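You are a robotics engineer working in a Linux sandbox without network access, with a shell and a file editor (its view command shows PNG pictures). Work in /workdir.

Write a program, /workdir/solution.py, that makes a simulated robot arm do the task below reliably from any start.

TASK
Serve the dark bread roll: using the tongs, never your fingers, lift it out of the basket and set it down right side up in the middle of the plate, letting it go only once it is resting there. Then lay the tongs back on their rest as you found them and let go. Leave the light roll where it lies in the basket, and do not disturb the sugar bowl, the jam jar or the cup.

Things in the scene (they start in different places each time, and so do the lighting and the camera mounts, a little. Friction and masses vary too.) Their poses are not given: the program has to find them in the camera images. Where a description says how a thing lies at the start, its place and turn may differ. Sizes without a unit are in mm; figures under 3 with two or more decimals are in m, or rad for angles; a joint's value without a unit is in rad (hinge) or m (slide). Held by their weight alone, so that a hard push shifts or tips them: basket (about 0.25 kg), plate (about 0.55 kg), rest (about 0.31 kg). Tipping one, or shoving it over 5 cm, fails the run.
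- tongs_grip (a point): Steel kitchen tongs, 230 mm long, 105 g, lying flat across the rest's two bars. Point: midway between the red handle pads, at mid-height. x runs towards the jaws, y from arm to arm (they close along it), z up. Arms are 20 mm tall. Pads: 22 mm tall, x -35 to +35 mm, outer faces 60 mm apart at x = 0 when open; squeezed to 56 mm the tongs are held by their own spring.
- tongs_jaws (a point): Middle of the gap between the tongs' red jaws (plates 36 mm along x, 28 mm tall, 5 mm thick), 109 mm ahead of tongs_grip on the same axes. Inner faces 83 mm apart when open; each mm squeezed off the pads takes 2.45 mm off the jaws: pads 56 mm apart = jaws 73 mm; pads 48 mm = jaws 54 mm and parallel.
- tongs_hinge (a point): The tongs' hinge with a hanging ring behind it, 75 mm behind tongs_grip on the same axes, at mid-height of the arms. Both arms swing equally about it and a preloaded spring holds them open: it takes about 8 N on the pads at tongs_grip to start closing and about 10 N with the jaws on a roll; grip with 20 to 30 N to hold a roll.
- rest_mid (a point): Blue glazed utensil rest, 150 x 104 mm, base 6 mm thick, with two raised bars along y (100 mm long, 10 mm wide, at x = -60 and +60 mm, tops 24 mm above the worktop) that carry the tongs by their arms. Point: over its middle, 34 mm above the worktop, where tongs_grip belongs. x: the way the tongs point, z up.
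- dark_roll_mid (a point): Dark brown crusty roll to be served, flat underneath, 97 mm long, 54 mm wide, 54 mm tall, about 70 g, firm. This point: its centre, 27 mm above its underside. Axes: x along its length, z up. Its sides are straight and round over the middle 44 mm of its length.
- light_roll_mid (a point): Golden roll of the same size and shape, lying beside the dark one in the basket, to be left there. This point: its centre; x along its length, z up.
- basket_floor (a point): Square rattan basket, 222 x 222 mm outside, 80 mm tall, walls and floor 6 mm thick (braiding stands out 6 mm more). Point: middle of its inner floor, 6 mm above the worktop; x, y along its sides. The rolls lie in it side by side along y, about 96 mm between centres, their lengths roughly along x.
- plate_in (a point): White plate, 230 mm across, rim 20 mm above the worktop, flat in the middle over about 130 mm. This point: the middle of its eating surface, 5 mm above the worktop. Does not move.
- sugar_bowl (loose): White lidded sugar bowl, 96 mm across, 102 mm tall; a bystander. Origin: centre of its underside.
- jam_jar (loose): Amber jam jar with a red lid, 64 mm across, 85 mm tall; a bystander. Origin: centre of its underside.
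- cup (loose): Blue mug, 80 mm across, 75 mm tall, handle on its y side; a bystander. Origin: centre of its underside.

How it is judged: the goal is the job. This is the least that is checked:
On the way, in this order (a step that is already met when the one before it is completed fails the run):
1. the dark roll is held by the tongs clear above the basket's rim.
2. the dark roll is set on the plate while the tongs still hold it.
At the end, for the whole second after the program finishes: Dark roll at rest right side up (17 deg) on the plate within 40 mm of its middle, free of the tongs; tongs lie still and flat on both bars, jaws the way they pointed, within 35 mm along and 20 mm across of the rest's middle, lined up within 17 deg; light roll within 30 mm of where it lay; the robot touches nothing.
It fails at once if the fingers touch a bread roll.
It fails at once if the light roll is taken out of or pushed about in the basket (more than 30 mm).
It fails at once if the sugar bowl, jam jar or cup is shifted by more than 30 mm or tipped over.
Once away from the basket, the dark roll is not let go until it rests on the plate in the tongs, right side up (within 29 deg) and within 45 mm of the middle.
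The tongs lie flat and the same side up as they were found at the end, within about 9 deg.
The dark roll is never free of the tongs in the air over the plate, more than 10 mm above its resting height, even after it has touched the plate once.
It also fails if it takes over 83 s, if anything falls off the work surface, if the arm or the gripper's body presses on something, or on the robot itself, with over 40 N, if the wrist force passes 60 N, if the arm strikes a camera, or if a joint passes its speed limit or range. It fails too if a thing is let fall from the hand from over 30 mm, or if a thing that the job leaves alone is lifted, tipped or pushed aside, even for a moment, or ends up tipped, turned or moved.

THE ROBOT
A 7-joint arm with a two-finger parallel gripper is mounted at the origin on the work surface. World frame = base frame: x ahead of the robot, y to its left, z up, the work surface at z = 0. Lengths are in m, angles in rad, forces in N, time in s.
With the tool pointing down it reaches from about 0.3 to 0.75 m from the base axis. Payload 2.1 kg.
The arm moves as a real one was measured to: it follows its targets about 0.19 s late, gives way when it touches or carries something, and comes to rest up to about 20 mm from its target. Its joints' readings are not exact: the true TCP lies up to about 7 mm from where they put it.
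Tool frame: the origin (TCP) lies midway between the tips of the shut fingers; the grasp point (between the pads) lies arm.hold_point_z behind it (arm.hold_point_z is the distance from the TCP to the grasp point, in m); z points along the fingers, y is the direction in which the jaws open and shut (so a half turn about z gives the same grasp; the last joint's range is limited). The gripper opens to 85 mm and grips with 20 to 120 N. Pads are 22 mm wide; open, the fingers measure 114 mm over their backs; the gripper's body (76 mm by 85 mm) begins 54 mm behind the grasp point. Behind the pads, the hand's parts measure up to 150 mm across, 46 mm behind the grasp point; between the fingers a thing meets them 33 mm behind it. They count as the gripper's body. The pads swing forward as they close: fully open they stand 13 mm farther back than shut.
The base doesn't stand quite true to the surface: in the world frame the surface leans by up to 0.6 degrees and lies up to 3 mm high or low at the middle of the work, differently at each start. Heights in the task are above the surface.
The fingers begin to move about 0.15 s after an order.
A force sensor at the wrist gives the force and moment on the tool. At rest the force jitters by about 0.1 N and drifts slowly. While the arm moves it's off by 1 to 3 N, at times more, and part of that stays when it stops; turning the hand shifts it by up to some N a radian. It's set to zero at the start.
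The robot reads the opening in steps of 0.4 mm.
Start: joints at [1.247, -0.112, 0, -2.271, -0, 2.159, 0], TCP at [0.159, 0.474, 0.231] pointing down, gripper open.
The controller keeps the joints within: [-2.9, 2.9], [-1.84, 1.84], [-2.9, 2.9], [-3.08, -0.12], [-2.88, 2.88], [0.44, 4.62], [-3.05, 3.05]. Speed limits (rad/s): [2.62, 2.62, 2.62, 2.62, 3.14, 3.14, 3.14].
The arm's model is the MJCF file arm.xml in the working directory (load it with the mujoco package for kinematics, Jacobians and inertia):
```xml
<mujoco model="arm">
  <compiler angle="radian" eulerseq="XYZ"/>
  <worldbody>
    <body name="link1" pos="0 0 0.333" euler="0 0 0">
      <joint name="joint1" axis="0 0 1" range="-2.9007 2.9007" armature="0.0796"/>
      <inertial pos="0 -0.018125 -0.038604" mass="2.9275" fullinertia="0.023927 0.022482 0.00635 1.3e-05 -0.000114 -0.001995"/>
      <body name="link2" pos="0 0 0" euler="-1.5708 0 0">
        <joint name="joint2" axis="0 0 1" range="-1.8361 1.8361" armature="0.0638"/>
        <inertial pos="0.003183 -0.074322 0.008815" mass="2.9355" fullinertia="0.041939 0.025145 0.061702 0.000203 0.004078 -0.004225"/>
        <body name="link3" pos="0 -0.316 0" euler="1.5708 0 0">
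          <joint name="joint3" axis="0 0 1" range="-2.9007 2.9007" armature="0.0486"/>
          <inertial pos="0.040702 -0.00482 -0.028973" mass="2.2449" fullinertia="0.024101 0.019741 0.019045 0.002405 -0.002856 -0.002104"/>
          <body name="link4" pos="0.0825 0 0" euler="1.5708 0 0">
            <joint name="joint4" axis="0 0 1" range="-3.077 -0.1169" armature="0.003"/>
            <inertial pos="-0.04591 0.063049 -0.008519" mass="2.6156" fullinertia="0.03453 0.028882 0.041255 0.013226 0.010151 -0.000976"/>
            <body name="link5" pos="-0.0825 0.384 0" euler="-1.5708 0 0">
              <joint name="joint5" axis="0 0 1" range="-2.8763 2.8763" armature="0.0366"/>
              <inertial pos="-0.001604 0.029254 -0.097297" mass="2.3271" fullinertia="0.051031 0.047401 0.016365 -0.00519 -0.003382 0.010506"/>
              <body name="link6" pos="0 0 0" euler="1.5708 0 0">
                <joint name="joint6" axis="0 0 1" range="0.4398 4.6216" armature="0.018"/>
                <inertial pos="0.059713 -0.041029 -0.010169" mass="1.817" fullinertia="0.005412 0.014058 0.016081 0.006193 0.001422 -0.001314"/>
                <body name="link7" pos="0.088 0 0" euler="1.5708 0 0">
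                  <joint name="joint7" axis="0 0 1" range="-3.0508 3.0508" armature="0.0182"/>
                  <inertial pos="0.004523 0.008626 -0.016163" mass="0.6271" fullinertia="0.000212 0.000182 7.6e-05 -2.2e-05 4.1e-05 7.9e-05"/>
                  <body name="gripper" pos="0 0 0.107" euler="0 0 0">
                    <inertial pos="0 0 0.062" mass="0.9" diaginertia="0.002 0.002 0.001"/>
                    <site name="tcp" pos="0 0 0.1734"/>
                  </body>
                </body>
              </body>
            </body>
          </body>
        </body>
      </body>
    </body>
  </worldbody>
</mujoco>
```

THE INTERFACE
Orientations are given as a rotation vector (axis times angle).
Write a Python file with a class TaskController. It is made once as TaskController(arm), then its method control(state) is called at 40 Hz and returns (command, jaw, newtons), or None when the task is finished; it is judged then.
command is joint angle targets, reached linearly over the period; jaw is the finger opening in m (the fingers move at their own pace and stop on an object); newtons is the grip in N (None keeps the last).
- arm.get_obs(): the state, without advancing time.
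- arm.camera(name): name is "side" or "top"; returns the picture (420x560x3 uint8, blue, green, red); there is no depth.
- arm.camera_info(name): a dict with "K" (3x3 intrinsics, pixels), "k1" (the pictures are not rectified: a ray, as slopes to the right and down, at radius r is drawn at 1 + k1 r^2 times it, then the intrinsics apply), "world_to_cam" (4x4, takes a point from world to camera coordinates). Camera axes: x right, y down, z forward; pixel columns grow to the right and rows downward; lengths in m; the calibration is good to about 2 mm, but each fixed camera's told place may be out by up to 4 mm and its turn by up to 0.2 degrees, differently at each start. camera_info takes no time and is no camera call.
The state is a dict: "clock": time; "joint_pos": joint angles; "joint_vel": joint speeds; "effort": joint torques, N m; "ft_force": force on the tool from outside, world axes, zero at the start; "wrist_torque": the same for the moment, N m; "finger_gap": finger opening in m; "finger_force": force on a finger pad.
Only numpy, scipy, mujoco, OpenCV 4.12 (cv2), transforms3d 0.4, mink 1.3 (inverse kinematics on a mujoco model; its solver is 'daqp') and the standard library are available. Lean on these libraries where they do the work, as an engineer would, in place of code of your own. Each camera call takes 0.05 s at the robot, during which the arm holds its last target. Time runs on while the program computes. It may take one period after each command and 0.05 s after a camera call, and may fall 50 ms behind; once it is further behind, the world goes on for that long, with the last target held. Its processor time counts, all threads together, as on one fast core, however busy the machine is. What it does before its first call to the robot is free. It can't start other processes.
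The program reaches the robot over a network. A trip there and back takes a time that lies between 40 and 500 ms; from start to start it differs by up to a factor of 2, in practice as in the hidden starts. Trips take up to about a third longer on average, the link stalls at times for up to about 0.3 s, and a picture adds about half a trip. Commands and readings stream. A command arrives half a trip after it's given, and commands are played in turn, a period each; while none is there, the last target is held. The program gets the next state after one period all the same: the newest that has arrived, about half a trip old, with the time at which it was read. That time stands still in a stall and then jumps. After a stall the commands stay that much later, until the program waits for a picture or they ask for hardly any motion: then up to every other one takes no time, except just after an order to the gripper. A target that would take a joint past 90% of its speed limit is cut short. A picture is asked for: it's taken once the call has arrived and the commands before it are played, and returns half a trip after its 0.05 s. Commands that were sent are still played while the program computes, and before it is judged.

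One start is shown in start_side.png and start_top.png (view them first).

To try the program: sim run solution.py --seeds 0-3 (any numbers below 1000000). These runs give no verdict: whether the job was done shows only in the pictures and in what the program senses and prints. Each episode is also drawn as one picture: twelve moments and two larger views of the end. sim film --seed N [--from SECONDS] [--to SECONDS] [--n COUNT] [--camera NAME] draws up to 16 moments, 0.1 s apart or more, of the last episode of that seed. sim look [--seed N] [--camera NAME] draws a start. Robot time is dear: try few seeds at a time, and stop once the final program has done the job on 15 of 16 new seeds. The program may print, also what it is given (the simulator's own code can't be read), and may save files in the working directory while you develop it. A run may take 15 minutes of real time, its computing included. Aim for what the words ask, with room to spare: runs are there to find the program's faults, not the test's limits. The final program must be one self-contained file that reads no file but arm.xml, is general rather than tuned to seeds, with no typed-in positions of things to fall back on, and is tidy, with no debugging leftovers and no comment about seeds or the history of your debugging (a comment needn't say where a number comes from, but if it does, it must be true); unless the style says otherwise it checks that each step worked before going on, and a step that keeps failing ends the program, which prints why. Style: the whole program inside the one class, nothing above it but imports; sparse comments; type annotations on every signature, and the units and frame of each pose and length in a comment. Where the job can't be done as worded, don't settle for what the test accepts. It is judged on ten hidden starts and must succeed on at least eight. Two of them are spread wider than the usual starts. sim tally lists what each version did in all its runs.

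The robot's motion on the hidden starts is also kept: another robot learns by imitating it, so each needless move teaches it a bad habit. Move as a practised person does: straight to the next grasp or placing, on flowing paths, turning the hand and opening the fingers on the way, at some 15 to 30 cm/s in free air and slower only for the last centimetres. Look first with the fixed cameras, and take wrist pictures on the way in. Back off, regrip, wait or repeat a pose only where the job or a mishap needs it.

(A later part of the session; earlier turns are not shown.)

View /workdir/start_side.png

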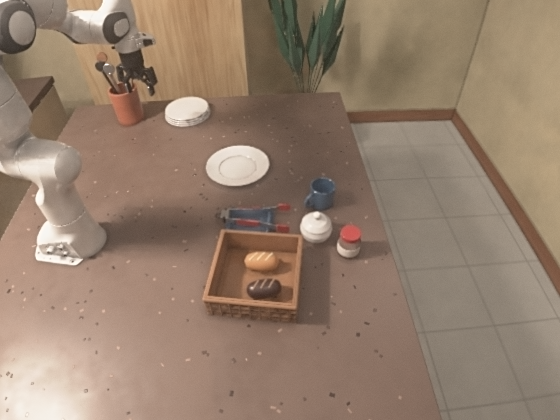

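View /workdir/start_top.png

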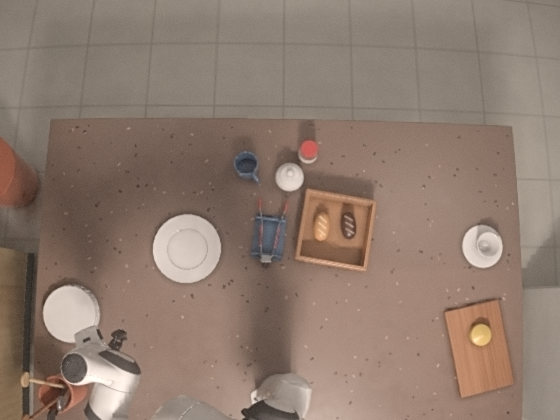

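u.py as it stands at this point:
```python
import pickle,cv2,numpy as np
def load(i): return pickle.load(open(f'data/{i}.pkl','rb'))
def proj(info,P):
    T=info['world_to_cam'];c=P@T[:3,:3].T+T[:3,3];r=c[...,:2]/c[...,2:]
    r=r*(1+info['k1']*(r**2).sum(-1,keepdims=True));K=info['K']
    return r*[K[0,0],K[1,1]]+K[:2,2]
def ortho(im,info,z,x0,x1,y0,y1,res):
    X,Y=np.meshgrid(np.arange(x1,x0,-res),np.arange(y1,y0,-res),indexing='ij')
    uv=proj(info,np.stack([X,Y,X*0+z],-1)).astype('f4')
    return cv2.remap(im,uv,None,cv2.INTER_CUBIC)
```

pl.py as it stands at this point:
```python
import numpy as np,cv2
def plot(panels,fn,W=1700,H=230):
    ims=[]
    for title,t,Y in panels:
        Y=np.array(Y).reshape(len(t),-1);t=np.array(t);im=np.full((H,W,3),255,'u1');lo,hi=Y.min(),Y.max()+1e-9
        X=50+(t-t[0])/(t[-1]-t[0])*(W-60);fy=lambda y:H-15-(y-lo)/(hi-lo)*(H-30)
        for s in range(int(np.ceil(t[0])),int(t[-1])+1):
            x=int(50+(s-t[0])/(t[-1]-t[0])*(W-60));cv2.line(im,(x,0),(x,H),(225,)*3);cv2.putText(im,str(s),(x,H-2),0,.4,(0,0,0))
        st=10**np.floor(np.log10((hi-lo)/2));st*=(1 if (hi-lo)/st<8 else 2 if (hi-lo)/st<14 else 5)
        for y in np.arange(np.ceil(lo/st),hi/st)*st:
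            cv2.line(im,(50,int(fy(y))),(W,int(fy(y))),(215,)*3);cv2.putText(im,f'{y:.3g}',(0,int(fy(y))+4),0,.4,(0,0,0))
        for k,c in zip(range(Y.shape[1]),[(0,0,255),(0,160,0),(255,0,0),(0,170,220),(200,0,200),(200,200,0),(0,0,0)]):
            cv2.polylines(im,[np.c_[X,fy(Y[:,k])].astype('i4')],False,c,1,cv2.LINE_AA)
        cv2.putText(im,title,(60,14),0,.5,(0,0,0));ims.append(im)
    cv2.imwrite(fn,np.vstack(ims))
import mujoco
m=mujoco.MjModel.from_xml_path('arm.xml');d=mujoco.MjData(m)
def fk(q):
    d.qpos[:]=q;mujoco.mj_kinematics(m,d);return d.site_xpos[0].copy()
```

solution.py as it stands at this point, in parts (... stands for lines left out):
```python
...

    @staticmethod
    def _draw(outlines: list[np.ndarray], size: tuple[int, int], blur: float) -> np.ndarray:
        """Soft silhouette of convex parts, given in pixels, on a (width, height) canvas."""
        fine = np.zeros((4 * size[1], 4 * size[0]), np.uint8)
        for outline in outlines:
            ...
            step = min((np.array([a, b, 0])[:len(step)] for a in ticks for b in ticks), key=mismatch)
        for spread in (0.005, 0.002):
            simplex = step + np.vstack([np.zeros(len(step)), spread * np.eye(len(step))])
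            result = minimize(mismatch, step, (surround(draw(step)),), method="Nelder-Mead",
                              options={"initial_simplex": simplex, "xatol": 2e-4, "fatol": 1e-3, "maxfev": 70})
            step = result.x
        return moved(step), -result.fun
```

```bash
cd /workdir; cat > solution.py <<'E'
import itertools
from collections import deque
from collections.abc import Callable, Generator
from typing import Any

import cv2
import mink
import mujoco
import numpy as np
from scipy.ndimage import gaussian_filter1d
from scipy.optimize import minimize
from scipy.spatial.transform import Rotation, Slerp


class TaskController:
    """Serves the dark roll with the tongs, then lays the tongs back.

    Lengths are in m, angles in rad, forces in N and times in s. Poses are 4x4 matrices in the world frame
    unless noted. The jaws frame lies at tongs_jaws, with the axes of the tongs. A shape is a list of convex
    parts, each an array of points in its thing's own frame. Steps are generators that yield once a period.
    """

    class Failure(Exception):
        """A step did not work."""

    PERIOD = 0.025
    TRIES = 3

    # Heights above the worktop (m).
    TONGS_Z = 0.034
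    ROLL_Z = 0.033
    RIM_Z = 0.080
    PLATE_Z = 0.005
    CLEAR_Z = 0.130  # jaws above this clear the basket and the bystanders
    ARCH_Z = 0.200  # the control points of a path's arch

    GRIP_TO_JAWS = 0.109  # m along the tongs
    ROLL_RADIUS = 0.027  # m
    BITE = 0.006  # m from the roll's centre up to the jaws' centre, so that the roll lands first
    PITCH = np.radians(48)  # of the tongs, nose down, while serving

    # Finger openings (m) and grip (N).
    OPEN, FREE, HOLD, SQUEEZE, ON_ROLL = 0.085, 0.060, 0.056, 0.038, 0.048
    GRIP = 26.0

    # Speeds (m/s).
    CRUISE, NEAR, TOUCH = 0.30, 0.07, 0.025

    # The arm's response, fitted to free-air moves: per joint (N m/rad, N m s/rad, N m), then at the flange.
    JOINT_STIFFNESS = np.array([40.0, 30.0, 50.0, 25.0, 35.0, 25.0, 10.0])
    JOINT_DAMPING = np.array([4.0, 6.0, 5.0, 5.0, 3.0, 2.0, 1.0])
    JOINT_FRICTION = np.array([1.1, 0.95, 0.75, 0.92, 0.85, 0.76, 0.55])
    FLANGE_STIFFNESS = np.repeat([400.0, 15.0], 3)  # N/m, N m/rad
    FLANGE_DAMPING = np.repeat([37.0, 2.0], 3)  # N s/m, N m s/rad
    HAND_WEIGHT, TONGS_WEIGHT, ROLL_WEIGHT = 2.7, 1.0, 0.7  # N that the arm does not carry by itself

    def __init__(self, arm: Any) -> None:
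        cv2.setNumThreads(1)
        self.arm = arm
        self.model = mujoco.MjModel.from_xml_path("arm.xml")
        self.data = mujoco.MjData(self.model)
        self.plan = mink.Configuration(self.model)
        self.tool_task = mink.FrameTask("tcp", "site", position_cost=1.0, orientation_cost=0.4)
        self.elbow_task = mink.PostureTask(self.model, cost=[0, 0, 0.01, 0, 0, 0, 0])
        self.elbow_task.set_target(np.zeros(7))
        self.limits = [mink.ConfigurationLimit(self.model, min_distance_from_limits=0.08)]

        self.state: dict = {}
        self.trail: deque = deque(maxlen=22)  # the latest planned joint angles (rad)
        self.forces: deque = deque(maxlen=14)  # the latest wrist forces (N, world axes)
        self.trim = np.zeros(7)  # rad, integral of the tracking error
        self.heading = np.zeros(7)  # -1 to 1, the way each joint last moved
        self.opening = self.OPEN
        self.load = 0.0  # N in the hand

        self.shift = {"top": np.zeros(3), "side": np.zeros(3)}  # m, world: where a camera sees a point, less where it is
        self.offset = np.zeros(3)  # m, world: the true hand less the hand by its joint readings
        self.grasp = np.eye(4)  # the tool in the jaws frame
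        self.tongs = self.basket = self.plate = self.dark = self.light = np.eye(4)
        self.script = self._serve()

    def control(self, state: dict) -> tuple[np.ndarray, float, float] | None:
        self.state = state
        self.forces.append(np.asarray(state["ft_force"]))
        try:
            return next(self.script), self.opening, self.GRIP
        except self.Failure as failure:
            print(f"Stopped: {failure}.")
        except StopIteration:
            print("The roll is served and the tongs are back on their rest.")
        return None

    # The job

    def _serve(self) -> Generator:
        self.plan.update(np.array(self.state["joint_pos"]))
        self.trail.append(self.plan.q)
        self._survey()
        yield from self._take_tongs()
        offset_at_rest = self.offset.copy()
        try:
            yield from self._take_roll()
            yield from self._set_roll_down()
        except self.Failure:
            if not self._holds_roll():
                yield from self._lay_tongs_back(offset_at_rest)
            raise
        yield from self._lay_tongs_back(offset_at_rest)
        self._inspect()

    def _take_tongs(self) -> Generator:
        self.grasp = self._choose_grasp()
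        goal = self.tongs.copy()
        path = self._arch(goal, leave_z=None, arrive_z=0.10)
        for _ in range(self.TRIES):
            if (yield from self._move(path, self.NEAR, 0.025, stop_force=5.0)):
                # A finger has landed on one arm of the tongs: step towards that finger.
                lever = np.cross(self.state["wrist_torque"] - self.torque_before, [0, 0, -1])
                goal[:3, 3] += 0.008 * np.sign(lever @ goal[:3, 1]) * goal[:3, 1]
            else:
                yield from self._set_fingers(self.HOLD)
                if self._holds_tongs():
                    self.load = self.TONGS_WEIGHT
                    self._measure_grasp()
                    return
                yield from self._set_fingers(self.OPEN)
            path = self._arch(goal, leave_z=0.06, arrive_z=0.06, arch_z=0.075)
        yield from self._rise(self.CLEAR_Z)
        raise self.Failure("the fingers could not take hold of the tongs")

    def _take_roll(self) -> Generator:
        for attempt in range(self.TRIES):
            if attempt:
                yield from self._look_again()
            goal = self._choose_bite()
            hover = self._at_height(goal, 0.115)
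            yield from self._move(self._arch(hover, self.CLEAR_Z, 0.115))
            yield from self._wait(0.1)
            self._require(self._holds_tongs(), "the tongs slipped from the fingers")
            self._measure_jaws()
            if (yield from self._move([self._jaws(), goal], self.NEAR, 0.03, stop_force=4.0)):
                continue
            yield from self._set_fingers(self.SQUEEZE)
            if self._holds_roll():
                self.load += self.ROLL_WEIGHT
                return
            yield from self._set_fingers(self.HOLD)
        raise self.Failure("the tongs could not take hold of the dark roll")

    def _look_again(self) -> Generator:
        """Takes the hand out of the top camera's way and finds the roll anew."""
        aside = self._pose([*self.tongs[:2, 3], self.CLEAR_Z], self._yaw(self.tongs))
        yield from self._move(self._arch(aside, self.CLEAR_Z, self.CLEAR_Z))
        yield from self._wait(0.2)
        self._find_rolls(self._look("top"))

    def _set_roll_down(self) -> Generator:
        middle = self.plate[:3, 3]
        landing_z = self.PLATE_Z + self.ROLL_RADIUS + self.BITE
        goal = self._pose([*middle[:2], landing_z - 0.025], self._plate_yaw(), self.PITCH)
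        path = self._arch(goal, self.CLEAR_Z, 0.095)
        landed = yield from self._move(path, self.TOUCH, 0.038, stop_force=1.8, check=self._check_roll)
        self._require(landed, "the roll never touched the plate")
        yield from self._set_fingers(self.HOLD)
        self.load = self.TONGS_WEIGHT
        self._require(self._holds_tongs(), "the tongs did not open in the fingers")

    def _lay_tongs_back(self, offset_at_rest: np.ndarray) -> Generator:
        self.opening = self.HOLD
        goal = self._at_height(self.tongs, self.TONGS_Z - 0.015)
        goal[:3, 3] += self.offset - offset_at_rest
        path = self._arch(goal, 0.085, 0.115)
        landed = yield from self._move(path, self.TOUCH, 0.024, stop_force=2.5, check=self._check_tongs)
        self._require(landed, "the tongs never touched their rest")
        self.load = 0.0
        yield from self._set_fingers(0.078)
        self._require(self.state["finger_gap"] > 0.07, "the fingers did not open")
        yield from self._rise(0.12)
        yield from self._wait(0.2)

    def _inspect(self) -> None:
        top, side = self._look("top"), self._look("side")
        served = self._pose([*self.plate[:2, 3], self.PLATE_Z + self.ROLL_RADIUS], self._plate_yaw())
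        roll, match = self._fit(top, "dim", self._roll_shape(), served, reach=0.03)
        self._require(match > 0.6 and self._apart(roll, served) < 0.035, "the roll is not in the middle of the plate")
        tongs, match = self._fit(side, "red", self._jaws_shape(self.FREE), self.tongs, reach=0.018)
        print("DBG inspect", np.round(1e3 * (roll - served)[:2, 3], 1), np.round(1e3 * (tongs - self.tongs)[:2, 3], 1), match)
        self._require(match > 0.6 and self._apart(tongs, self.tongs) < 0.02, "the tongs do not lie as they were found")

    def _require(self, condition: bool, problem: str) -> None:
        if not condition:
            raise self.Failure(problem)

    def _holds_tongs(self) -> bool:
        return abs(self.state["finger_gap"] - self.HOLD) < 0.003 and self.state["finger_force"] > 2.0

    def _holds_roll(self) -> bool:
        return self.opening == self.SQUEEZE and abs(self.state["finger_gap"] - self.ON_ROLL) < 0.005

    def _check_roll(self) -> None:
        self._require(self._holds_roll(), "the roll slipped from the tongs")

    def _check_tongs(self) -> None:
        pass

    # Choice of poses

    def _plate_yaw(self) -> float:
        """Heading of the tongs over the plate: between that on the rest and straight out from the base."""
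        return 0.5 * (self._yaw(self.tongs) + float(np.arctan2(self.plate[1, 3], self.plate[0, 3])))

    def _choose_grasp(self) -> np.ndarray:
        """The tool in the jaws frame, leaning towards the hinge as far as is needed to reach roll and plate."""
        stops = [self._choose_bite(), self._pose(self.plate[:3, 3], self._plate_yaw(), self.PITCH)]
        pad_depth = self.arm.hold_point_z + 0.005 - 0.003  # m behind the TCP; pads stand back when part open
        for lean in np.radians(np.arange(20, 38, 2)):
            grasp = self._pose([-self.GRIP_TO_JAWS, 0, 0], 0.0, -lean) @ np.diag([1.0, -1.0, -1.0, 1.0])
            grasp[:3, 3] += pad_depth * grasp[:3, 2]
            if max(self._stretch(self._at_height(stop, self.CLEAR_Z) @ grasp) for stop in stops) < 0.66:
                break
        print("DBG lean", np.degrees(lean))
        return grasp

    @staticmethod
    def _stretch(tool: np.ndarray) -> float:
        """Distance (m) from shoulder to wrist for a tool pose; the arm is straight at 0.72."""
        wrist = tool[:3, 3] - 0.2804 * tool[:3, 2] - [0, 0, 0.333]
        inward = (wrist @ tool[:3, 2]) * tool[:3, 2] - wrist
        return float(np.linalg.norm(wrist + 0.088 * inward / np.linalg.norm(inward)))

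    def _choose_bite(self) -> np.ndarray:
        """Jaws pose astride the dark roll that keeps best clear of both rolls and the basket's walls."""
        along = np.linspace(-0.10, 0.018, 12)  # m, jaws frame
        inner = 0.0365 + 0.05 * along
        edges = np.vstack([np.column_stack([along, side * (inner + thickness), np.full(12, z)])
                           for side in (-1, 1) for thickness in (0, 0.005) for z in (-0.013, 0.013)])

        def from_roll(roll: np.ndarray, points: np.ndarray) -> np.ndarray:
            local = self._apply(np.linalg.inv(roll), points)
            local[:, 0] -= np.clip(local[:, 0], -0.022, 0.022)
            local[:, 2] = np.maximum(local[:, 2], 0)
            return np.linalg.norm(local, axis=1) - self.ROLL_RADIUS

        def bite(aside: float, turn: float) -> np.ndarray:
            return self._pose(self._apply(self.dark, np.array([0, aside, self.BITE])), self._yaw(self.dark) + turn, self.PITCH)

        def crowding(choice: tuple[float, float]) -> float:
            points = self._apply(bite(*choice), edges)
            inside = 0.105 - np.abs(self._apply(np.linalg.inv(self.basket), points)[:, :2]).max(1)
            walls = np.hypot(np.maximum(inside, 0), np.maximum(points[:, 2] - self.RIM_Z, 0)) + np.minimum(inside, 0) * (points[:, 2] < self.RIM_Z)
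            gaps = np.array([walls.min(), from_roll(self.light, points).min(), from_roll(self.dark, points).min()])
            return float(np.sum(np.maximum(0.013 - gaps, 0) ** 2) + (0.01 * choice[1]) ** 2)

        choices = itertools.product(np.linspace(-0.004, 0.004, 5), np.radians(np.linspace(-15, 15, 11)))
        return bite(*min(choices, key=crowding))

    # Motion

    def _jaws(self) -> np.ndarray:
        """The jaws pose that is being commanded."""
        return self._jaws_at(self.plan.q)

    def _jaws_at(self, joints: np.ndarray) -> np.ndarray:
        self.data.qpos[:] = joints
        mujoco.mj_kinematics(self.model, self.data)
        tool = np.eye(4)
        tool[:3, :3] = self.data.site("tcp").xmat.reshape(3, 3)
        tool[:3, 3] = self.data.site("tcp").xpos + self.offset
        return tool @ np.linalg.inv(self.grasp)

    def _arch(self, goal: np.ndarray, leave_z: float | None, arrive_z: float, arch_z: float = ARCH_Z) -> list[np.ndarray]:
        """Jaws poses straight up to leave_z (None: off at once), over in an arch, and straight down from arrive_z."""
        start = self._jaws()
        first = start[:3, 3] if leave_z is None else np.append(start[:2, 3], max(leave_z, start[2, 3]))
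        last = np.append(goal[:2, 3], arrive_z)
        second = first + (last - first) * [0.3, 0.3, 0] if leave_z is None else np.append(first[:2], arch_z)
        u = np.linspace(0, 1, 80)[:, None]
        points = (1 - u)**3 * first + 3 * u * (1 - u)**2 * second + 3 * u**2 * (1 - u) * np.append(last[:2], arch_z) + u**3 * last
        turns = Slerp([0, 1], Rotation.from_matrix([start[:3, :3], goal[:3, :3]]))((3 * u**2 - 2 * u**3).ravel())
        poses = np.tile(np.eye(4), (len(u), 1, 1))
        poses[:, :3, :3], poses[:, :3, 3] = turns.as_matrix(), points
        return [start, *poses, goal]

    def _timed(self, path: list[np.ndarray], end_speed: float, end_length: float) -> tuple[np.ndarray, np.ndarray]:
        """Jaws poses along a path, one a period and slow over its last end_length, and the length left at each."""
        poses = np.array(path)
        turns = Rotation.from_matrix(poses[:, :3, :3])
        tool = (poses @ self.grasp)[:, :3, 3]
        steps = np.maximum(np.linalg.norm(np.diff(tool, axis=0), axis=1), 0.25 * (turns[:-1].inv() * turns[1:]).magnitude())
        knots = np.append(0, np.cumsum(steps + 1e-7))
        ticks, spacing = np.linspace(0, knots[-1], int(knots[-1] / 0.002) + 3, retstep=True)
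        track = np.column_stack([np.interp(ticks, knots, column) for column in tool.T])
        bend = np.linalg.norm(np.gradient(np.gradient(gaussian_filter1d(track, 4, axis=0, mode="nearest"), axis=0), axis=0), axis=1) / spacing**2
        speed = np.minimum(self.CRUISE, np.sqrt(1.0 / (bend + 1e-6)))
        speed[knots[-1] - ticks < end_length] = end_speed
        speed[[0, -1]] = 0.0
        acceleration = 0.7  # m/s^2
        speed = np.sqrt(np.min(speed**2 + 2 * acceleration * np.abs(ticks[:, None] - ticks), axis=1))
        times = np.append(0, np.cumsum(2 * spacing / (speed[1:] + speed[:-1])))
        gone = np.interp(np.arange(-4, times[-1] / self.PERIOD + 5) * self.PERIOD, times, ticks)
        gone = np.clip(gaussian_filter1d(gone, 2.0, mode="nearest"), 0, knots[-1])
        timed = np.tile(np.eye(4), (len(gone), 1, 1))
        timed[:, :3, :3] = Slerp(knots, turns)(gone).as_matrix()
        timed[:, :3, 3] = np.column_stack([np.interp(gone, knots, column) for column in poses[:, :3, 3].T])
        return timed, knots[-1] - gone

    def _move(self, path: list[np.ndarray], end_speed: float = NEAR, end_length: float = 0.0,
              stop_force: float | None = None, check: Callable[[], None] | None = None) -> Generator:
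        """Follows a path of jaws poses. Returns whether it stopped near the end on an upward push of stop_force."""
        poses, left = self._timed(path, end_speed, end_length)
        before = None
        velocity, acceleration = np.zeros(7), np.zeros(7)
        for pose, to_go in itertools.chain(zip(poses, left), [(poses[-1], 0.0)] * (6 if stop_force else 0)):
            if check:
                check()
            forces = np.array(self.forces)
            self._require(np.linalg.norm(forces[-3:].mean(0)) < 25.0, "the hand ran into something")
            if stop_force and to_go <= end_length:
                if before is None:
                    before = np.median(forces[:, 2])
                    self.torque_before = np.array(self.state["wrist_torque"])
                if forces[-3:, 2].mean() - before > stop_force:
                    self._halt()
                    return True
            self._solve(pose)
            change = (self.plan.q - self.trail[-1]) / self.PERIOD - velocity
            velocity = velocity + change
            acceleration += 0.4 * (change / self.PERIOD - acceleration)
            self._correct()
            yield self._command(velocity, acceleration)
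        return False

    def _rise(self, height: float) -> Generator:
        yield from self._move([self._jaws(), self._at_height(self._jaws(), height)])

    def _wait(self, seconds: float) -> Generator:
        for _ in range(round(seconds / self.PERIOD)):
            yield self._command(np.zeros(7), np.zeros(7))

    def _set_fingers(self, opening: float) -> Generator:
        """Orders an opening and waits until the fingers have moved and stopped."""
        self.opening = opening
        first = self.state["finger_gap"]
        gaps: deque = deque(maxlen=4)
        for _ in range(60):
            clock = self.state["clock"]
            yield from self._wait(self.PERIOD)
            if self.state["clock"] > clock:
                gaps.append(self.state["finger_gap"])
                if len(gaps) == gaps.maxlen and np.ptp(gaps) < 0.0005 and abs(gaps[-1] - first) > 0.003:
                    return

    def _solve(self, jaws: np.ndarray) -> None:
        tool = jaws @ self.grasp
        tool[:3, 3] -= self.offset
        self.tool_task.set_target(mink.SE3.from_matrix(tool))
        for _ in range(2):
            step = mink.solve_ik(self.plan, [self.tool_task, self.elbow_task], 1.0, "daqp", 1e-4, limits=self.limits)
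            self.plan.integrate_inplace(step, 1.0)

    def _reached(self) -> np.ndarray:
        """The point of the recent plan (joint angles) that the arm has got to."""
        trail = np.array(self.trail)[:max(1, len(self.trail) - 3)]
        fine = np.vstack([trail[:1], *(trail[:-1] + share * np.diff(trail, axis=0) for share in (0.25, 0.5, 0.75, 1))])
        weights = np.array([1.0, 1.0, 1.0, 1.0, 0.4, 0.4, 0.2])
        return fine[np.argmin(np.linalg.norm((fine - self.state["joint_pos"]) * weights, axis=1))]

    def _correct(self) -> None:
        error = np.clip(self._reached() - self.state["joint_pos"], -0.01, 0.01)
        self.trim = np.clip(self.trim + self.PERIOD * 1.5 * error, -0.03, 0.03)

    def _halt(self) -> None:
        """Takes the plan back to where the arm has stopped."""
        self.plan.update(self._reached())
        self.trail.clear()
        self.trail.append(self.plan.q)

    def _command(self, velocity: np.ndarray, acceleration: np.ndarray) -> np.ndarray:
        """Joint targets that lead the plan by what damping, inertia, friction and load hold the arm back."""
        joints = self.plan.q
        self.trail.append(joints)
        travel = velocity * self.PERIOD
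        self.heading += (np.sign(travel) - self.heading) * (1 - np.exp(-np.abs(travel) / 0.003))
        self.data.qpos[:] = joints
        mujoco.mj_forward(self.model, self.data)
        jacobian, inertial = np.zeros((6, 7)), np.zeros(7)
        mujoco.mj_jacBody(self.model, self.data, jacobian[:3], jacobian[3:], self.model.body("gripper").id)
        mujoco.mj_mulM(self.model, self.data, inertial, acceleration)
        stiffness = np.diag(self.JOINT_STIFFNESS) + jacobian.T * self.FLANGE_STIFFNESS @ jacobian
        damping = np.diag(self.JOINT_DAMPING) + jacobian.T * self.FLANGE_DAMPING @ jacobian
        torque = (inertial + damping @ velocity + 0.95 * self.JOINT_FRICTION * self.heading
                  + (self.HAND_WEIGHT + self.load) * jacobian[2])
        return np.clip(joints + np.linalg.solve(stiffness, torque) + self.trim, *self.model.jnt_range.T)

    # Finding things

    def _survey(self) -> None:
        """Finds everything from above, and splits the two cameras' disagreement about the tongs between them."""
        for _ in range(self.TRIES):
            top, side = self._look("top"), self._look("side")
            try:
                self._find_all(top)
                break
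            except self.Failure as failure:
                problem = str(failure)
        else:
            raise self.Failure(problem)
        seen, match = self._fit(side, "red", self._jaws_shape(self.FREE), self.tongs, reach=0.018)
        print("DBG survey", np.round(1e3 * (seen - self.tongs)[:2, 3], 1), match)
        if match > 0.7:
            half = (seen[:3, 3] - self.tongs[:3, 3]) / 2
            self.shift = {"top": -half, "side": half}
            for pose in (self.tongs, self.basket, self.plate, self.dark, self.light):
                pose[:3, 3] += half

    def _find_all(self, top: dict) -> None:
        ahead, span = [0.53, 0.0], (0.28, 0.58)  # m, world: middle and half sizes of the space in reach
        rest = self._find("rest", top, "blue", [self._box(0.15, 0.104, 0.012)], [*ahead, 0.012], span, np.arange(-90, 90, 12))
        tongs = self._find("tongs", top, "red", self._tongs_shape(), [*rest[:2, 3], self.TONGS_Z], (0.025, 0.025),
                           np.degrees(self._yaw(rest)) + np.array([-6, 0, 6, 174, 180, 186]))
        self.tongs = tongs @ self._pose([self.GRIP_TO_JAWS, 0, 0])
        self.basket = self._find("basket", top, "yellow", [self._box(0.23, 0.23, self.RIM_Z)], [*ahead, self.RIM_Z / 2],
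                                 span, np.arange(-45, 45, 9))
        self.plate = self._find("plate", top, "bright", self._plate_shape(), [*ahead, 0.02], span, np.zeros(1))
        self._find_rolls(top)

    def _find_rolls(self, top: dict) -> None:
        middle = self.basket[:2, 3]
        self.dark = self._find("dark roll", top, "crust", self._roll_shape(), [*middle, self.ROLL_Z], (0.075, 0.075),
                               np.arange(-90, 90, 10))
        self.light = self._find("light roll", top, "golden", self._roll_shape(), [*(2 * middle - self.dark[:2, 3]), self.ROLL_Z],
                                (0.05, 0.05), np.degrees(self._yaw(self.dark)) + np.arange(-30, 31, 10))

    def _measure_grasp(self) -> None:
        """The closed fingers have centred the tongs, which shows where the hand is and how they lie in it."""
        views = [self._look("top"), self._look("side")]
        expected = self._jaws_at(self.state["joint_pos"])
        tool = expected @ self.grasp
        flat = self._pose([*expected[:2, 3], self.TONGS_Z], self._yaw(self.tongs))
        out = []
        for view in views:
            seen, match = self._fit(view, "red", self._jaws_shape(self.HOLD), flat, reach=0.012)
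            out.append(((seen[:3, 3] - expected[:3, 3]), match))
            print("DBG grasp", np.round(1e3 * out[-1][0], 1), round(match, 2), "moved", np.round(1e3 * (seen - self.tongs)[:2, 3], 1))
        good = [error for error, match in out if match > 0.7]
        if good:
            error = np.mean(good, axis=0)
            self.offset = self.offset + (error @ flat[:3, 1]) * flat[:3, 1]
            self.grasp[0, 3] -= 0.5 * error @ flat[:3, 0]
            self.offset += 0.5 * (error @ flat[:3, 0]) * flat[:3, 0]

    def _measure_jaws(self) -> None:
        """Corrects the jaws' height and reach from the side camera; their sideways place is known from the grasp."""
        side = self._look("side")
        expected = self._jaws_at(self.state["joint_pos"])
        ray = expected[:3, 3] - np.linalg.inv(side["world_to_cam"])[:3, 3]
        across = np.linalg.svd(ray[None])[2][1:]
        seen, match = self._fit(side, "red", self._jaws_shape(self.HOLD), expected, axes=across, reach=0.018)
        sideways = np.outer(expected[:3, 1], expected[:3, 1])
        spread = 0.002**2 * sideways + 0.005**2 * (np.eye(3) - sideways)  # m^2, of the jaws' place before looking
        gain = spread @ across.T @ np.linalg.inv(across @ spread @ across.T + 0.002**2 * np.eye(2))
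        error = gain @ across @ (seen[:3, 3] - expected[:3, 3])
        print("DBG jaws", np.round(1e3 * (seen - expected)[:3, 3], 1), np.round(1e3 * error, 1), round(match, 2))
        if match > 0.7:
            self.offset = self.offset + error

    # Pictures

    def _look(self, name: str) -> dict:
        """A camera's calibration, with its picture as one channel for each colour of interest."""
        picture = self.arm.camera(name).astype(np.float32)
        blue, green, red = cv2.split(np.log(picture + 8))
        redness, block = red - 2 * green + blue, np.ones((3, 3))
        crust = cv2.morphologyEx(blue - red, cv2.MORPH_CLOSE, block) - 0.3 * cv2.morphologyEx(red, cv2.MORPH_OPEN, block)
        return {**self.arm.camera_info(name), "shift": self.shift[name], "red": redness, "yellow": green - blue,
                "blue": blue - red, "bright": green, "dim": -green, "crust": crust, "golden": green - 1.5 * redness}

    def _project(self, view: dict, points: np.ndarray) -> np.ndarray:
        """Pixels (column, row) of world points."""
        local = self._apply(view["world_to_cam"], points + view["shift"])
        slope = local[..., :2] / local[..., 2:]
        slope = slope * (1 + view["k1"] * np.sum(slope**2, -1, keepdims=True))
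        return slope @ view["K"][:2, :2].T + view["K"][:2, 2]

    @staticmethod
    def _draw(outlines: list[np.ndarray], size: tuple[int, int]) -> np.ndarray:
        """Soft silhouette of convex parts, given in pixels, on a (width, height) canvas."""
        fine = np.zeros((4 * size[1], 4 * size[0]), np.uint8)
        for outline in outlines:
            corners = np.round((4 * outline + 1.5) * 16).astype(np.int32)
            cv2.fillConvexPoly(fine, cv2.convexHull(corners), 255, cv2.LINE_AA, 4)
        coarse = cv2.resize(fine, size, interpolation=cv2.INTER_AREA).astype(np.float32) / 255
        return cv2.GaussianBlur(coarse, (0, 0), 1.1)

    @staticmethod
    def _surround(silhouette: np.ndarray) -> np.ndarray:
        return cv2.dilate((silhouette > 0.2).astype(np.uint8), np.ones((7, 7)))

    def _find(self, name: str, view: dict, colour: str, shape: list[np.ndarray], centre: list[float],
              span: tuple[float, float], yaws_deg: np.ndarray) -> np.ndarray:
        """Pose of a shape that lies level within span (x, y) of a world point, near one of the given headings."""
        cell = 0.005  # m, of the plan view
        half = int(np.linalg.norm(np.vstack(shape)[:, :2], axis=1).max() / cell) + 4
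        xs, ys = (c + cell * np.arange(-half - int(s / cell), half + int(s / cell) + 1) for c, s in zip(centre, span))
        grid = np.stack(np.broadcast_arrays(xs[None], ys[:, None], centre[2]), -1)
        pixels = self._project(view, grid).astype(np.float32)
        plan = cv2.remap(view[colour], pixels, None, cv2.INTER_LINEAR, borderMode=cv2.BORDER_REPLICATE)
        candidates = []
        for yaw in np.radians(yaws_deg):
            outlines = [self._apply(self._pose([0, 0, 0], yaw), part)[:, :2] / cell + half for part in shape]
            template = self._draw(outlines, (2 * half + 1, 2 * half + 1))
            scores = cv2.matchTemplate(plan, template, cv2.TM_CCOEFF_NORMED, mask=self._surround(template))
            _, score, _, (i, j) = cv2.minMaxLoc(np.nan_to_num(scores, nan=0, posinf=0, neginf=0))
            candidates.append((score, self._pose(grid[j + half, i + half], yaw)))
        rough = max(candidates, key=lambda candidate: candidate[0])[1]
        pose, match = self._fit(view, colour, shape, rough, turn=len(yaws_deg) > 1)
        self._require(match > 0.45, f"the {name} could not be found")
        return pose

    def _fit(self, view: dict, colour: str, shape: list[np.ndarray], pose: np.ndarray, axes: np.ndarray = np.eye(3)[:2],
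             turn: bool = False, reach: float = 0.0) -> tuple[np.ndarray, float]:
        """Slides a pose along two world axes (and turns it about z) until the shape's silhouette matches the picture.

        Starts from the best place within reach. Returns the pose and the correlation.
        """
        def moved(step: np.ndarray) -> np.ndarray:
            result = self._pose([0, 0, 0], 10 * step[2]) @ pose if turn else pose.copy()
            result[:3, 3] = pose[:3, 3] + step[:2] @ axes
            return result

        def outlines(step: np.ndarray) -> list[np.ndarray]:
            at = moved(step)
            return [self._project(view, self._apply(at, part)) for part in shape]

        def draw(step: np.ndarray) -> np.ndarray:
            return self._draw([outline - corner for outline in outlines(step)], size)

        def mismatch(step: np.ndarray, window: np.ndarray | None = None) -> float:
            model = draw(step)
            inside = (self._surround(model) if window is None else window) > 0
            a, b = model[inside] - model[inside].mean(), patch[inside] - patch[inside].mean()
            return -float(a @ b / (np.linalg.norm(a) * np.linalg.norm(b) + 1e-9))

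        step = np.zeros(3 if turn else 2)
        pixels = np.vstack(outlines(step))
        margin = 9 + int(500 * reach)
        corner = np.floor(pixels.min(0)) - margin
        size = tuple(int(v) for v in np.ceil(pixels.max(0)) - corner + margin)
        patch = cv2.getRectSubPix(view[colour], size, tuple(corner + (np.array(size) - 1) / 2))
        if reach:
            ticks = np.arange(-reach, reach + 1e-6, 0.006)
            step = min((np.array([a, b, 0])[:len(step)] for a in ticks for b in ticks), key=mismatch)
        for spread in (0.005, 0.002):
            simplex = step + np.vstack([np.zeros(len(step)), spread * np.eye(len(step))])
            result = minimize(mismatch, step, (self._surround(draw(step)),), method="Nelder-Mead",
                              options={"initial_simplex": simplex, "xatol": 2e-4, "fatol": 1e-3, "maxfev": 70})
            step = result.x
        return moved(step), -result.fun

    # Geometry

    def _jaws_shape(self, gap: float) -> list[np.ndarray]:
        """The two red jaws in the jaws frame, with the pads gap apart."""
        half = (0.054 + 2.45 * (gap - self.ON_ROLL) + 0.005) / 2
        swing = (gap - self.ON_ROLL) / (2 * 0.075)
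        return [self._apply(self._pose([0, side * half, 0], side * swing), self._box(0.036, 0.005, 0.028)) for side in (-1, 1)]

    def _tongs_shape(self) -> list[np.ndarray]:
        """The red jaws and pads of the open tongs, about tongs_grip."""
        pads = [self._apply(self._pose([0, side * 0.027, 0], side * 0.08), self._box(0.07, 0.006, 0.022)) for side in (-1, 1)]
        return pads + [jaw + [self.GRIP_TO_JAWS, 0, 0] for jaw in self._jaws_shape(self.FREE)]

    def _roll_shape(self) -> list[np.ndarray]:
        turn, rise = np.meshgrid(np.radians(np.arange(7.5, 360, 15)), np.linspace(-1.2, 1.2, 9))
        ball = np.stack([np.cos(turn) * np.cos(rise), np.sin(turn) * np.cos(rise), np.sin(rise)], -1).reshape(-1, 3)
        return [self.ROLL_RADIUS * ball + np.sign(ball) * [0.022, 0, 0]]

    @staticmethod
    def _plate_shape() -> list[np.ndarray]:
        turn = np.linspace(0, 2 * np.pi, 48, endpoint=False)
        return [0.115 * np.column_stack([np.cos(turn), np.sin(turn), 0 * turn])]

    @staticmethod
    def _box(x: float, y: float, z: float) -> np.ndarray:
        return np.array(list(itertools.product((-0.5, 0.5), repeat=3))) * [x, y, z]

    @staticmethod
    def _pose(position: np.ndarray | list[float], yaw: float = 0.0, pitch: float = 0.0) -> np.ndarray:
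        """Pose at a position, turned by yaw about z, then pitched nose down."""
        pose = np.eye(4)
        pose[:3, :3] = Rotation.from_euler("ZY", [yaw, pitch]).as_matrix()
        pose[:3, 3] = position
        return pose

    @staticmethod
    def _at_height(pose: np.ndarray, z: float) -> np.ndarray:
        result = pose.copy()
        result[2, 3] = z
        return result

    @staticmethod
    def _apply(pose: np.ndarray, points: np.ndarray) -> np.ndarray:
        return points @ pose[:3, :3].T + pose[:3, 3]

    @staticmethod
    def _yaw(pose: np.ndarray) -> float:
        return float(np.arctan2(-pose[0, 1], pose[1, 1]))

    @staticmethod
    def _apart(a: np.ndarray, b: np.ndarray) -> float:
        return float(np.linalg.norm(a[:2, 3] - b[:2, 3]))
E
cat > mk.py <<'E'
# builds dev.py: solution + logging
s=open('solution.py').read()
s+='''
import pickle,os,time
_Base=TaskController
class _Arm:
    def __init__(s,a,o): s.a=a;s.o=o;s.hold_point_z=a.hold_point_z
    def camera(s,n):
        im=s.a.camera(n);s.o.pics.append((len(s.o.log),n,im,s.a.camera_info(n)));return im
    def __getattr__(s,k): return getattr(s.a,k)
class TaskController(_Base):
    def __init__(s,arm):
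        s.log=[];s.pics=[];super().__init__(_Arm(arm,s))
    def control(s,st):
        t=time.process_time();r=super().control(st)
        if r is None:
            for n in('top','side'): s.arm.camera(n)
            os.makedirs('logs',exist_ok=True);n=f'logs/{time.time():.2f}.pkl';print(n)
            pickle.dump(dict(log=s.log,pics=s.pics,o={k:getattr(s,k) for k in 'tongs basket plate dark light shift offset grasp'.split()}),open(n,'wb'));return None
        s.log.append(dict(st,cmd=r[0],open=r[1],ref=s.plan.q,reached=s._reached(),trim=s.trim.copy(),jr=s._jaws(),jm=s._jaws_at(st['joint_pos']),jc=s._jaws_at(s._reached()),cpu=time.process_time()-t))
        return r
'''
open('dev.py','w').write(s)
E
cat > off.py <<'E'
import sys,io,contextlib
from u import *
import mujoco
from dev import TaskController as TC
class A:
    hold_point_z=.0187
    def __init__(s,d):s.d=d
    def camera(s,n):return s.d[n]
    def camera_info(s,n):return s.d[n+'_info']
def run(i,mod=None):
    d0=load(i);c=TC(A(d0));m=mujoco.MjModel.from_xml_path('arm.xml');m.opt.gravity[:]=0;m.dof_frictionloss[:]=c.JOINT_FRICTION;m.opt.timestep=.0025;m.dof_solref[:,0]=.005;m.dof_solimp[:,:2]=.99,.999
    c._inspect=lambda:None;c._measure_grasp=lambda:None;c._measure_jaws=lambda:None
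    if mod:
        f=c._survey;c._survey=lambda:(f(),mod(c))
    d=mujoco.MjData(m);d.qpos[:]=d0['st']['joint_pos'];mujoco.mj_forward(m,d);cm=[(d.qpos.copy(),.085)]*6;gap=.085;J=np.zeros((6,7));F=0;sts=[];n=0;had=False
    while 1:
        sts.append(dict(clock=n*.025,joint_pos=d.qpos.copy(),joint_vel=d.qvel.copy(),ft_force=np.array([0,0,F]),wrist_torque=np.zeros(3),finger_gap=gap,finger_force=8.*(gap<.06)));n+=1
        r=c.control(sts[max(0,n-3)])
        if r is None:break
        cm.append(r[:2]);gap=max(.048,gap+np.clip(cm[-6][1]-gap,-.003,.003))
        for k in range(10):
            mujoco.mj_jacBody(m,d,J[:3],J[3:],8);q=cm[-5][0]+(cm[-4][0]-cm[-5][0])*k/10
            z=c._jaws_at(d.qpos)[2,3];F=max(0,({1.7:.038,1.0:.032 if had else 0}.get(round(c.load,1),0)-z)*3000) if z<.1 else 0
            if c.load>1.5 and c._apart(c._jaws(),c.plate)>.05 or c.load==1 and c._apart(c._jaws(),c.tongs)>.05:F=0
            had|=c.load>1.5
            d.qfrc_applied[:]=(np.diag(c.JOINT_STIFFNESS)+J.T*c.FLANGE_STIFFNESS@J)@(q-d.qpos)-(np.diag(c.JOINT_DAMPING)+J.T*c.FLANGE_DAMPING@J)@d.qvel+J[2]*(F-3-c.load)
            mujoco.mj_step(m,d)
    return c
if __name__=='__main__':
  for i in eval(sys.argv[1]):
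    o=io.StringIO()
    with contextlib.redirect_stdout(o):c=run(i)
    L=c.log;R=np.array([l['ref'] for l in L]);C=np.array([l['cmd'] for l in L]);b=c._choose_bite();rel=np.linalg.inv(c.dark)@b
    print(i,len(L)/40,[x[:30] for x in o.getvalue().split('\n')[1:3]],'q4',R[:,3].min().round(2),R[:,3].max().round(2),'q6',R[:,5].min().round(2),R[:,5].max().round(2),'v',(abs(np.diff(C,axis=0)).max(0)*40).round(1),'cpu',np.sort([l['cpu'] for l in L])[[-1,-2,-3,-20]].round(3),'bite',round(rel[1,3]*1e3),round(np.degrees(c._yaw(rel))))
E
cat > show.py <<'E'
from pl import *
import pickle,glob,sys
from scipy.spatial.transform import Rotation as Ro
f=sorted(glob.glob('logs/*'))[int(sys.argv[1])];D=pickle.load(open(f,'rb'));L=D['log'];g=lambda k:np.array([l[k] for l in L]);t=g('clock')
eu=lambda M:Ro.from_matrix(M[:,:3,:3]).as_euler('ZYX',degrees=True)
plot([('z mm ref,meas',t,1e3*np.c_[g('jr')[:,2,3],g('jm')[:,2,3]]),('path err mm',t,1e3*(g('jm')-g('jc'))[:,:3,3]),('ang err',t,eu(g('jm'))-eu(g('jc'))),('cmd-ref',t,g('cmd')-g('ref')),('qd',t,g('joint_vel')),('F',t,g('ft_force')),('T',t,g('wrist_torque')),('gap, order, force',t,np.c_[1e3*g('finger_gap'),1e3*g('open'),g('finger_force')])],'pics/p.png',H=200)
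E
python mk.py; OMP_NUM_THREADS=1 python off.py 'range(24)'; python show.py -1
```

View /workdir/pics/p.png

```text
0 17.075 ['DBG lean 20.0', 'The roll is served and the ton'] q4 -2.73 -1.49 q6 1.55 3.14 v [0.8 1.2 0.7 2.  1.1 1.6 1.7] cpu [0.498 0.011 0.004 0.001] bite -2 -3
1 17.8 ['DBG lean 20.0', 'The roll is served and the ton'] q4 -2.83 -1.46 q6 1.61 3.15 v [2.  2.3 1.6 3.4 4.5 1.6 3.6] cpu [0.427 0.008 0.003 0.001] bite 0 0
2 16.0 ['DBG lean 22.0', 'The roll is served and the ton'] q4 -2.74 -1.33 q6 1.5 3.26 v [1.6 2.  1.3 2.8 4.4 1.9 3.8] cpu [0.366 0.007 0.003 0.001] bite 2 0
3 15.925 ['DBG lean 20.0', 'The roll is served and the ton'] q4 -2.82 -1.5 q6 1.55 3.12 v [1.3 1.8 0.9 2.5 3.6 2.  3. ] cpu [0.382 0.007 0.003 0.001] bite 0 0
4 17.075 ['DBG lean 26.0', 'The roll is served and the ton'] q4 -2.79 -1.37 q6 1.6 3.11 v [1.  2.  0.6 2.9 3.7 1.8 4.6] cpu [0.358 0.008 0.003 0.001] bite 0 0
5 16.85 ['DBG lean 20.0', 'The roll is served and the ton'] q4 -2.7 -1.58 q6 1.57 3.17 v [1.1 1.5 1.  2.  2.1 1.5 1.9] cpu [0.36  0.007 0.003 0.001] bite 0 0
6 16.475 ['DBG lean 29.999999999999996', 'The roll is served and the ton'] q4 -2.86 -1.33 q6 1.61 3.17 v [11.1  2.9  6.7  5.7 16.5  3.4 15.3] cpu [0.363 0.007 0.003 0.001] bite 2 3
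7 16.075 ['DBG lean 20.0', 'The roll is served and the ton'] q4 -2.72 -1.47 q6 1.56 3.07 v [0.9 1.8 0.5 2.5 2.5 1.8 2.9] cpu [0.359 0.007 0.003 0.001] bite 2 3
8 16.4 ['DBG lean 20.0', 'The roll is served and the ton'] q4 -2.85 -1.29 q6 1.48 3.12 v [1.3 1.8 1.  2.3 3.6 2.2 3.3] cpu [0.365 0.007 0.003 0.001] bite 0 0
9 17.0 ['DBG lean 28.0', 'The roll is served and the ton'] q4 -2.8 -1.34 q6 1.59 3.21 v [3.  2.3 3.4 3.4 9.4 2.  8.4] cpu [0.369 0.007 0.003 0.001] bite 0 0
10 16.475 ['DBG lean 24.000000000000004', 'The roll is served and the ton'] q4 -2.83 -1.34 q6 1.54 3.23 v [2.4 2.  2.5 2.9 3.7 2.1 3. ] cpu [0.438 0.008 0.005 0.001] bite 0 0
11 17.15 ['DBG lean 20.0', 'The roll is served and the ton'] q4 -2.79 -1.87 q6 1.63 3.11 v [1.  1.5 0.8 1.9 2.9 1.5 2.8] cpu [0.451 0.011 0.004 0.001] bite 0 0
12 16.325 ['DBG lean 20.0', 'The roll is served and the ton'] q4 -2.74 -1.49 q6 1.54 3.24 v [0.9 1.8 0.6 2.5 1.3 1.8 1.7] cpu [0.373 0.007 0.003 0.001] bite 0 0
13 16.075 ['DBG lean 26.0', 'The roll is served and the ton'] q4 -2.64 -1.38 q6 1.61 3.08 v [0.9 2.  0.9 2.9 3.4 2.1 3. ] cpu [0.359 0.008 0.003 0.001] bite 0 9
14 16.2 ['DBG lean 20.0', 'The roll is served and the ton'] q4 -2.59 -1.69 q6 1.6 3.07 v [0.8 1.3 0.5 1.7 1.6 1.6 2. ] cpu [0.373 0.008 0.003 0.001] bite -2 0
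15 16.0 ['DBG lean 29.999999999999996', 'The roll is served and the ton'] q4 -2.8 -1.38 q6 1.65 3.51 v [3.9 2.  3.6 2.8 6.2 2.6 6. ] cpu [0.396 0.009 0.003 0.001] bite 0 -6
16 16.575 ['DBG lean 20.0', 'The roll is served and the ton'] q4 -2.82 -1.63 q6 1.59 3.36 v [12.4  1.5 12.9  2.1 12.2  1.9  8.8] cpu [0.392 0.008 0.004 0.001] bite 0 0
17 16.4 ['DBG lean 20.0', 'The roll is served and the ton'] q4 -2.75 -2.02 q6 1.62 3.21 v [1.7 1.1 1.4 1.  2.2 1.5 2.1] cpu [0.534 0.012 0.004 0.001] bite 0 0
18 16.15 ['DBG lean 20.0', 'The roll is served and the ton'] q4 -2.77 -1.76 q6 1.6 3.19 v [1.8 1.2 1.5 1.5 3.3 1.8 3. ] cpu [0.487 0.012 0.005 0.001] bite 0 0
19 16.8 ['DBG lean 20.0', 'The roll is served and the ton'] q4 -2.75 -1.8 q6 1.6 3.14 v [1.2 1.4 1.  1.9 2.6 1.6 2.3] cpu [0.529 0.012 0.004 0.001] bite 0 0
20 16.2 ['DBG lean 24.000000000000004', 'The roll is served and the ton'] q4 -2.85 -1.33 q6 1.52 3.22 v [ 4.9  2.2  5.7  3.  10.4  2.5  9.1] cpu [0.56  0.013 0.004 0.001] bite 0 3
21 17.75 ['DBG lean 20.0', 'The roll is served and the ton'] q4 -2.61 -1.33 q6 1.5 3.09 v [0.9 2.  0.6 3.  1.9 1.5 1.7] cpu [0.427 0.008 0.004 0.001] bite -2 -3
22 16.375 ['DBG lean 20.0', 'The roll is served and the ton'] q4 -2.67 -1.42 q6 1.49 3.11 v [0.8 1.9 0.7 2.6 2.2 2.  2.7] cpu [0.475 0.008 0.004 0.001] bite 0 0
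23 15.5 ['DBG lean 20.0', 'The roll is served and the ton'] q4 -2.78 -1.45 q6 1.5 3.11 v [1.  1.7 0.8 2.2 2.9 2.1 2.6] cpu [0.467 0.01  0.003 0.001] bite 0 0
```

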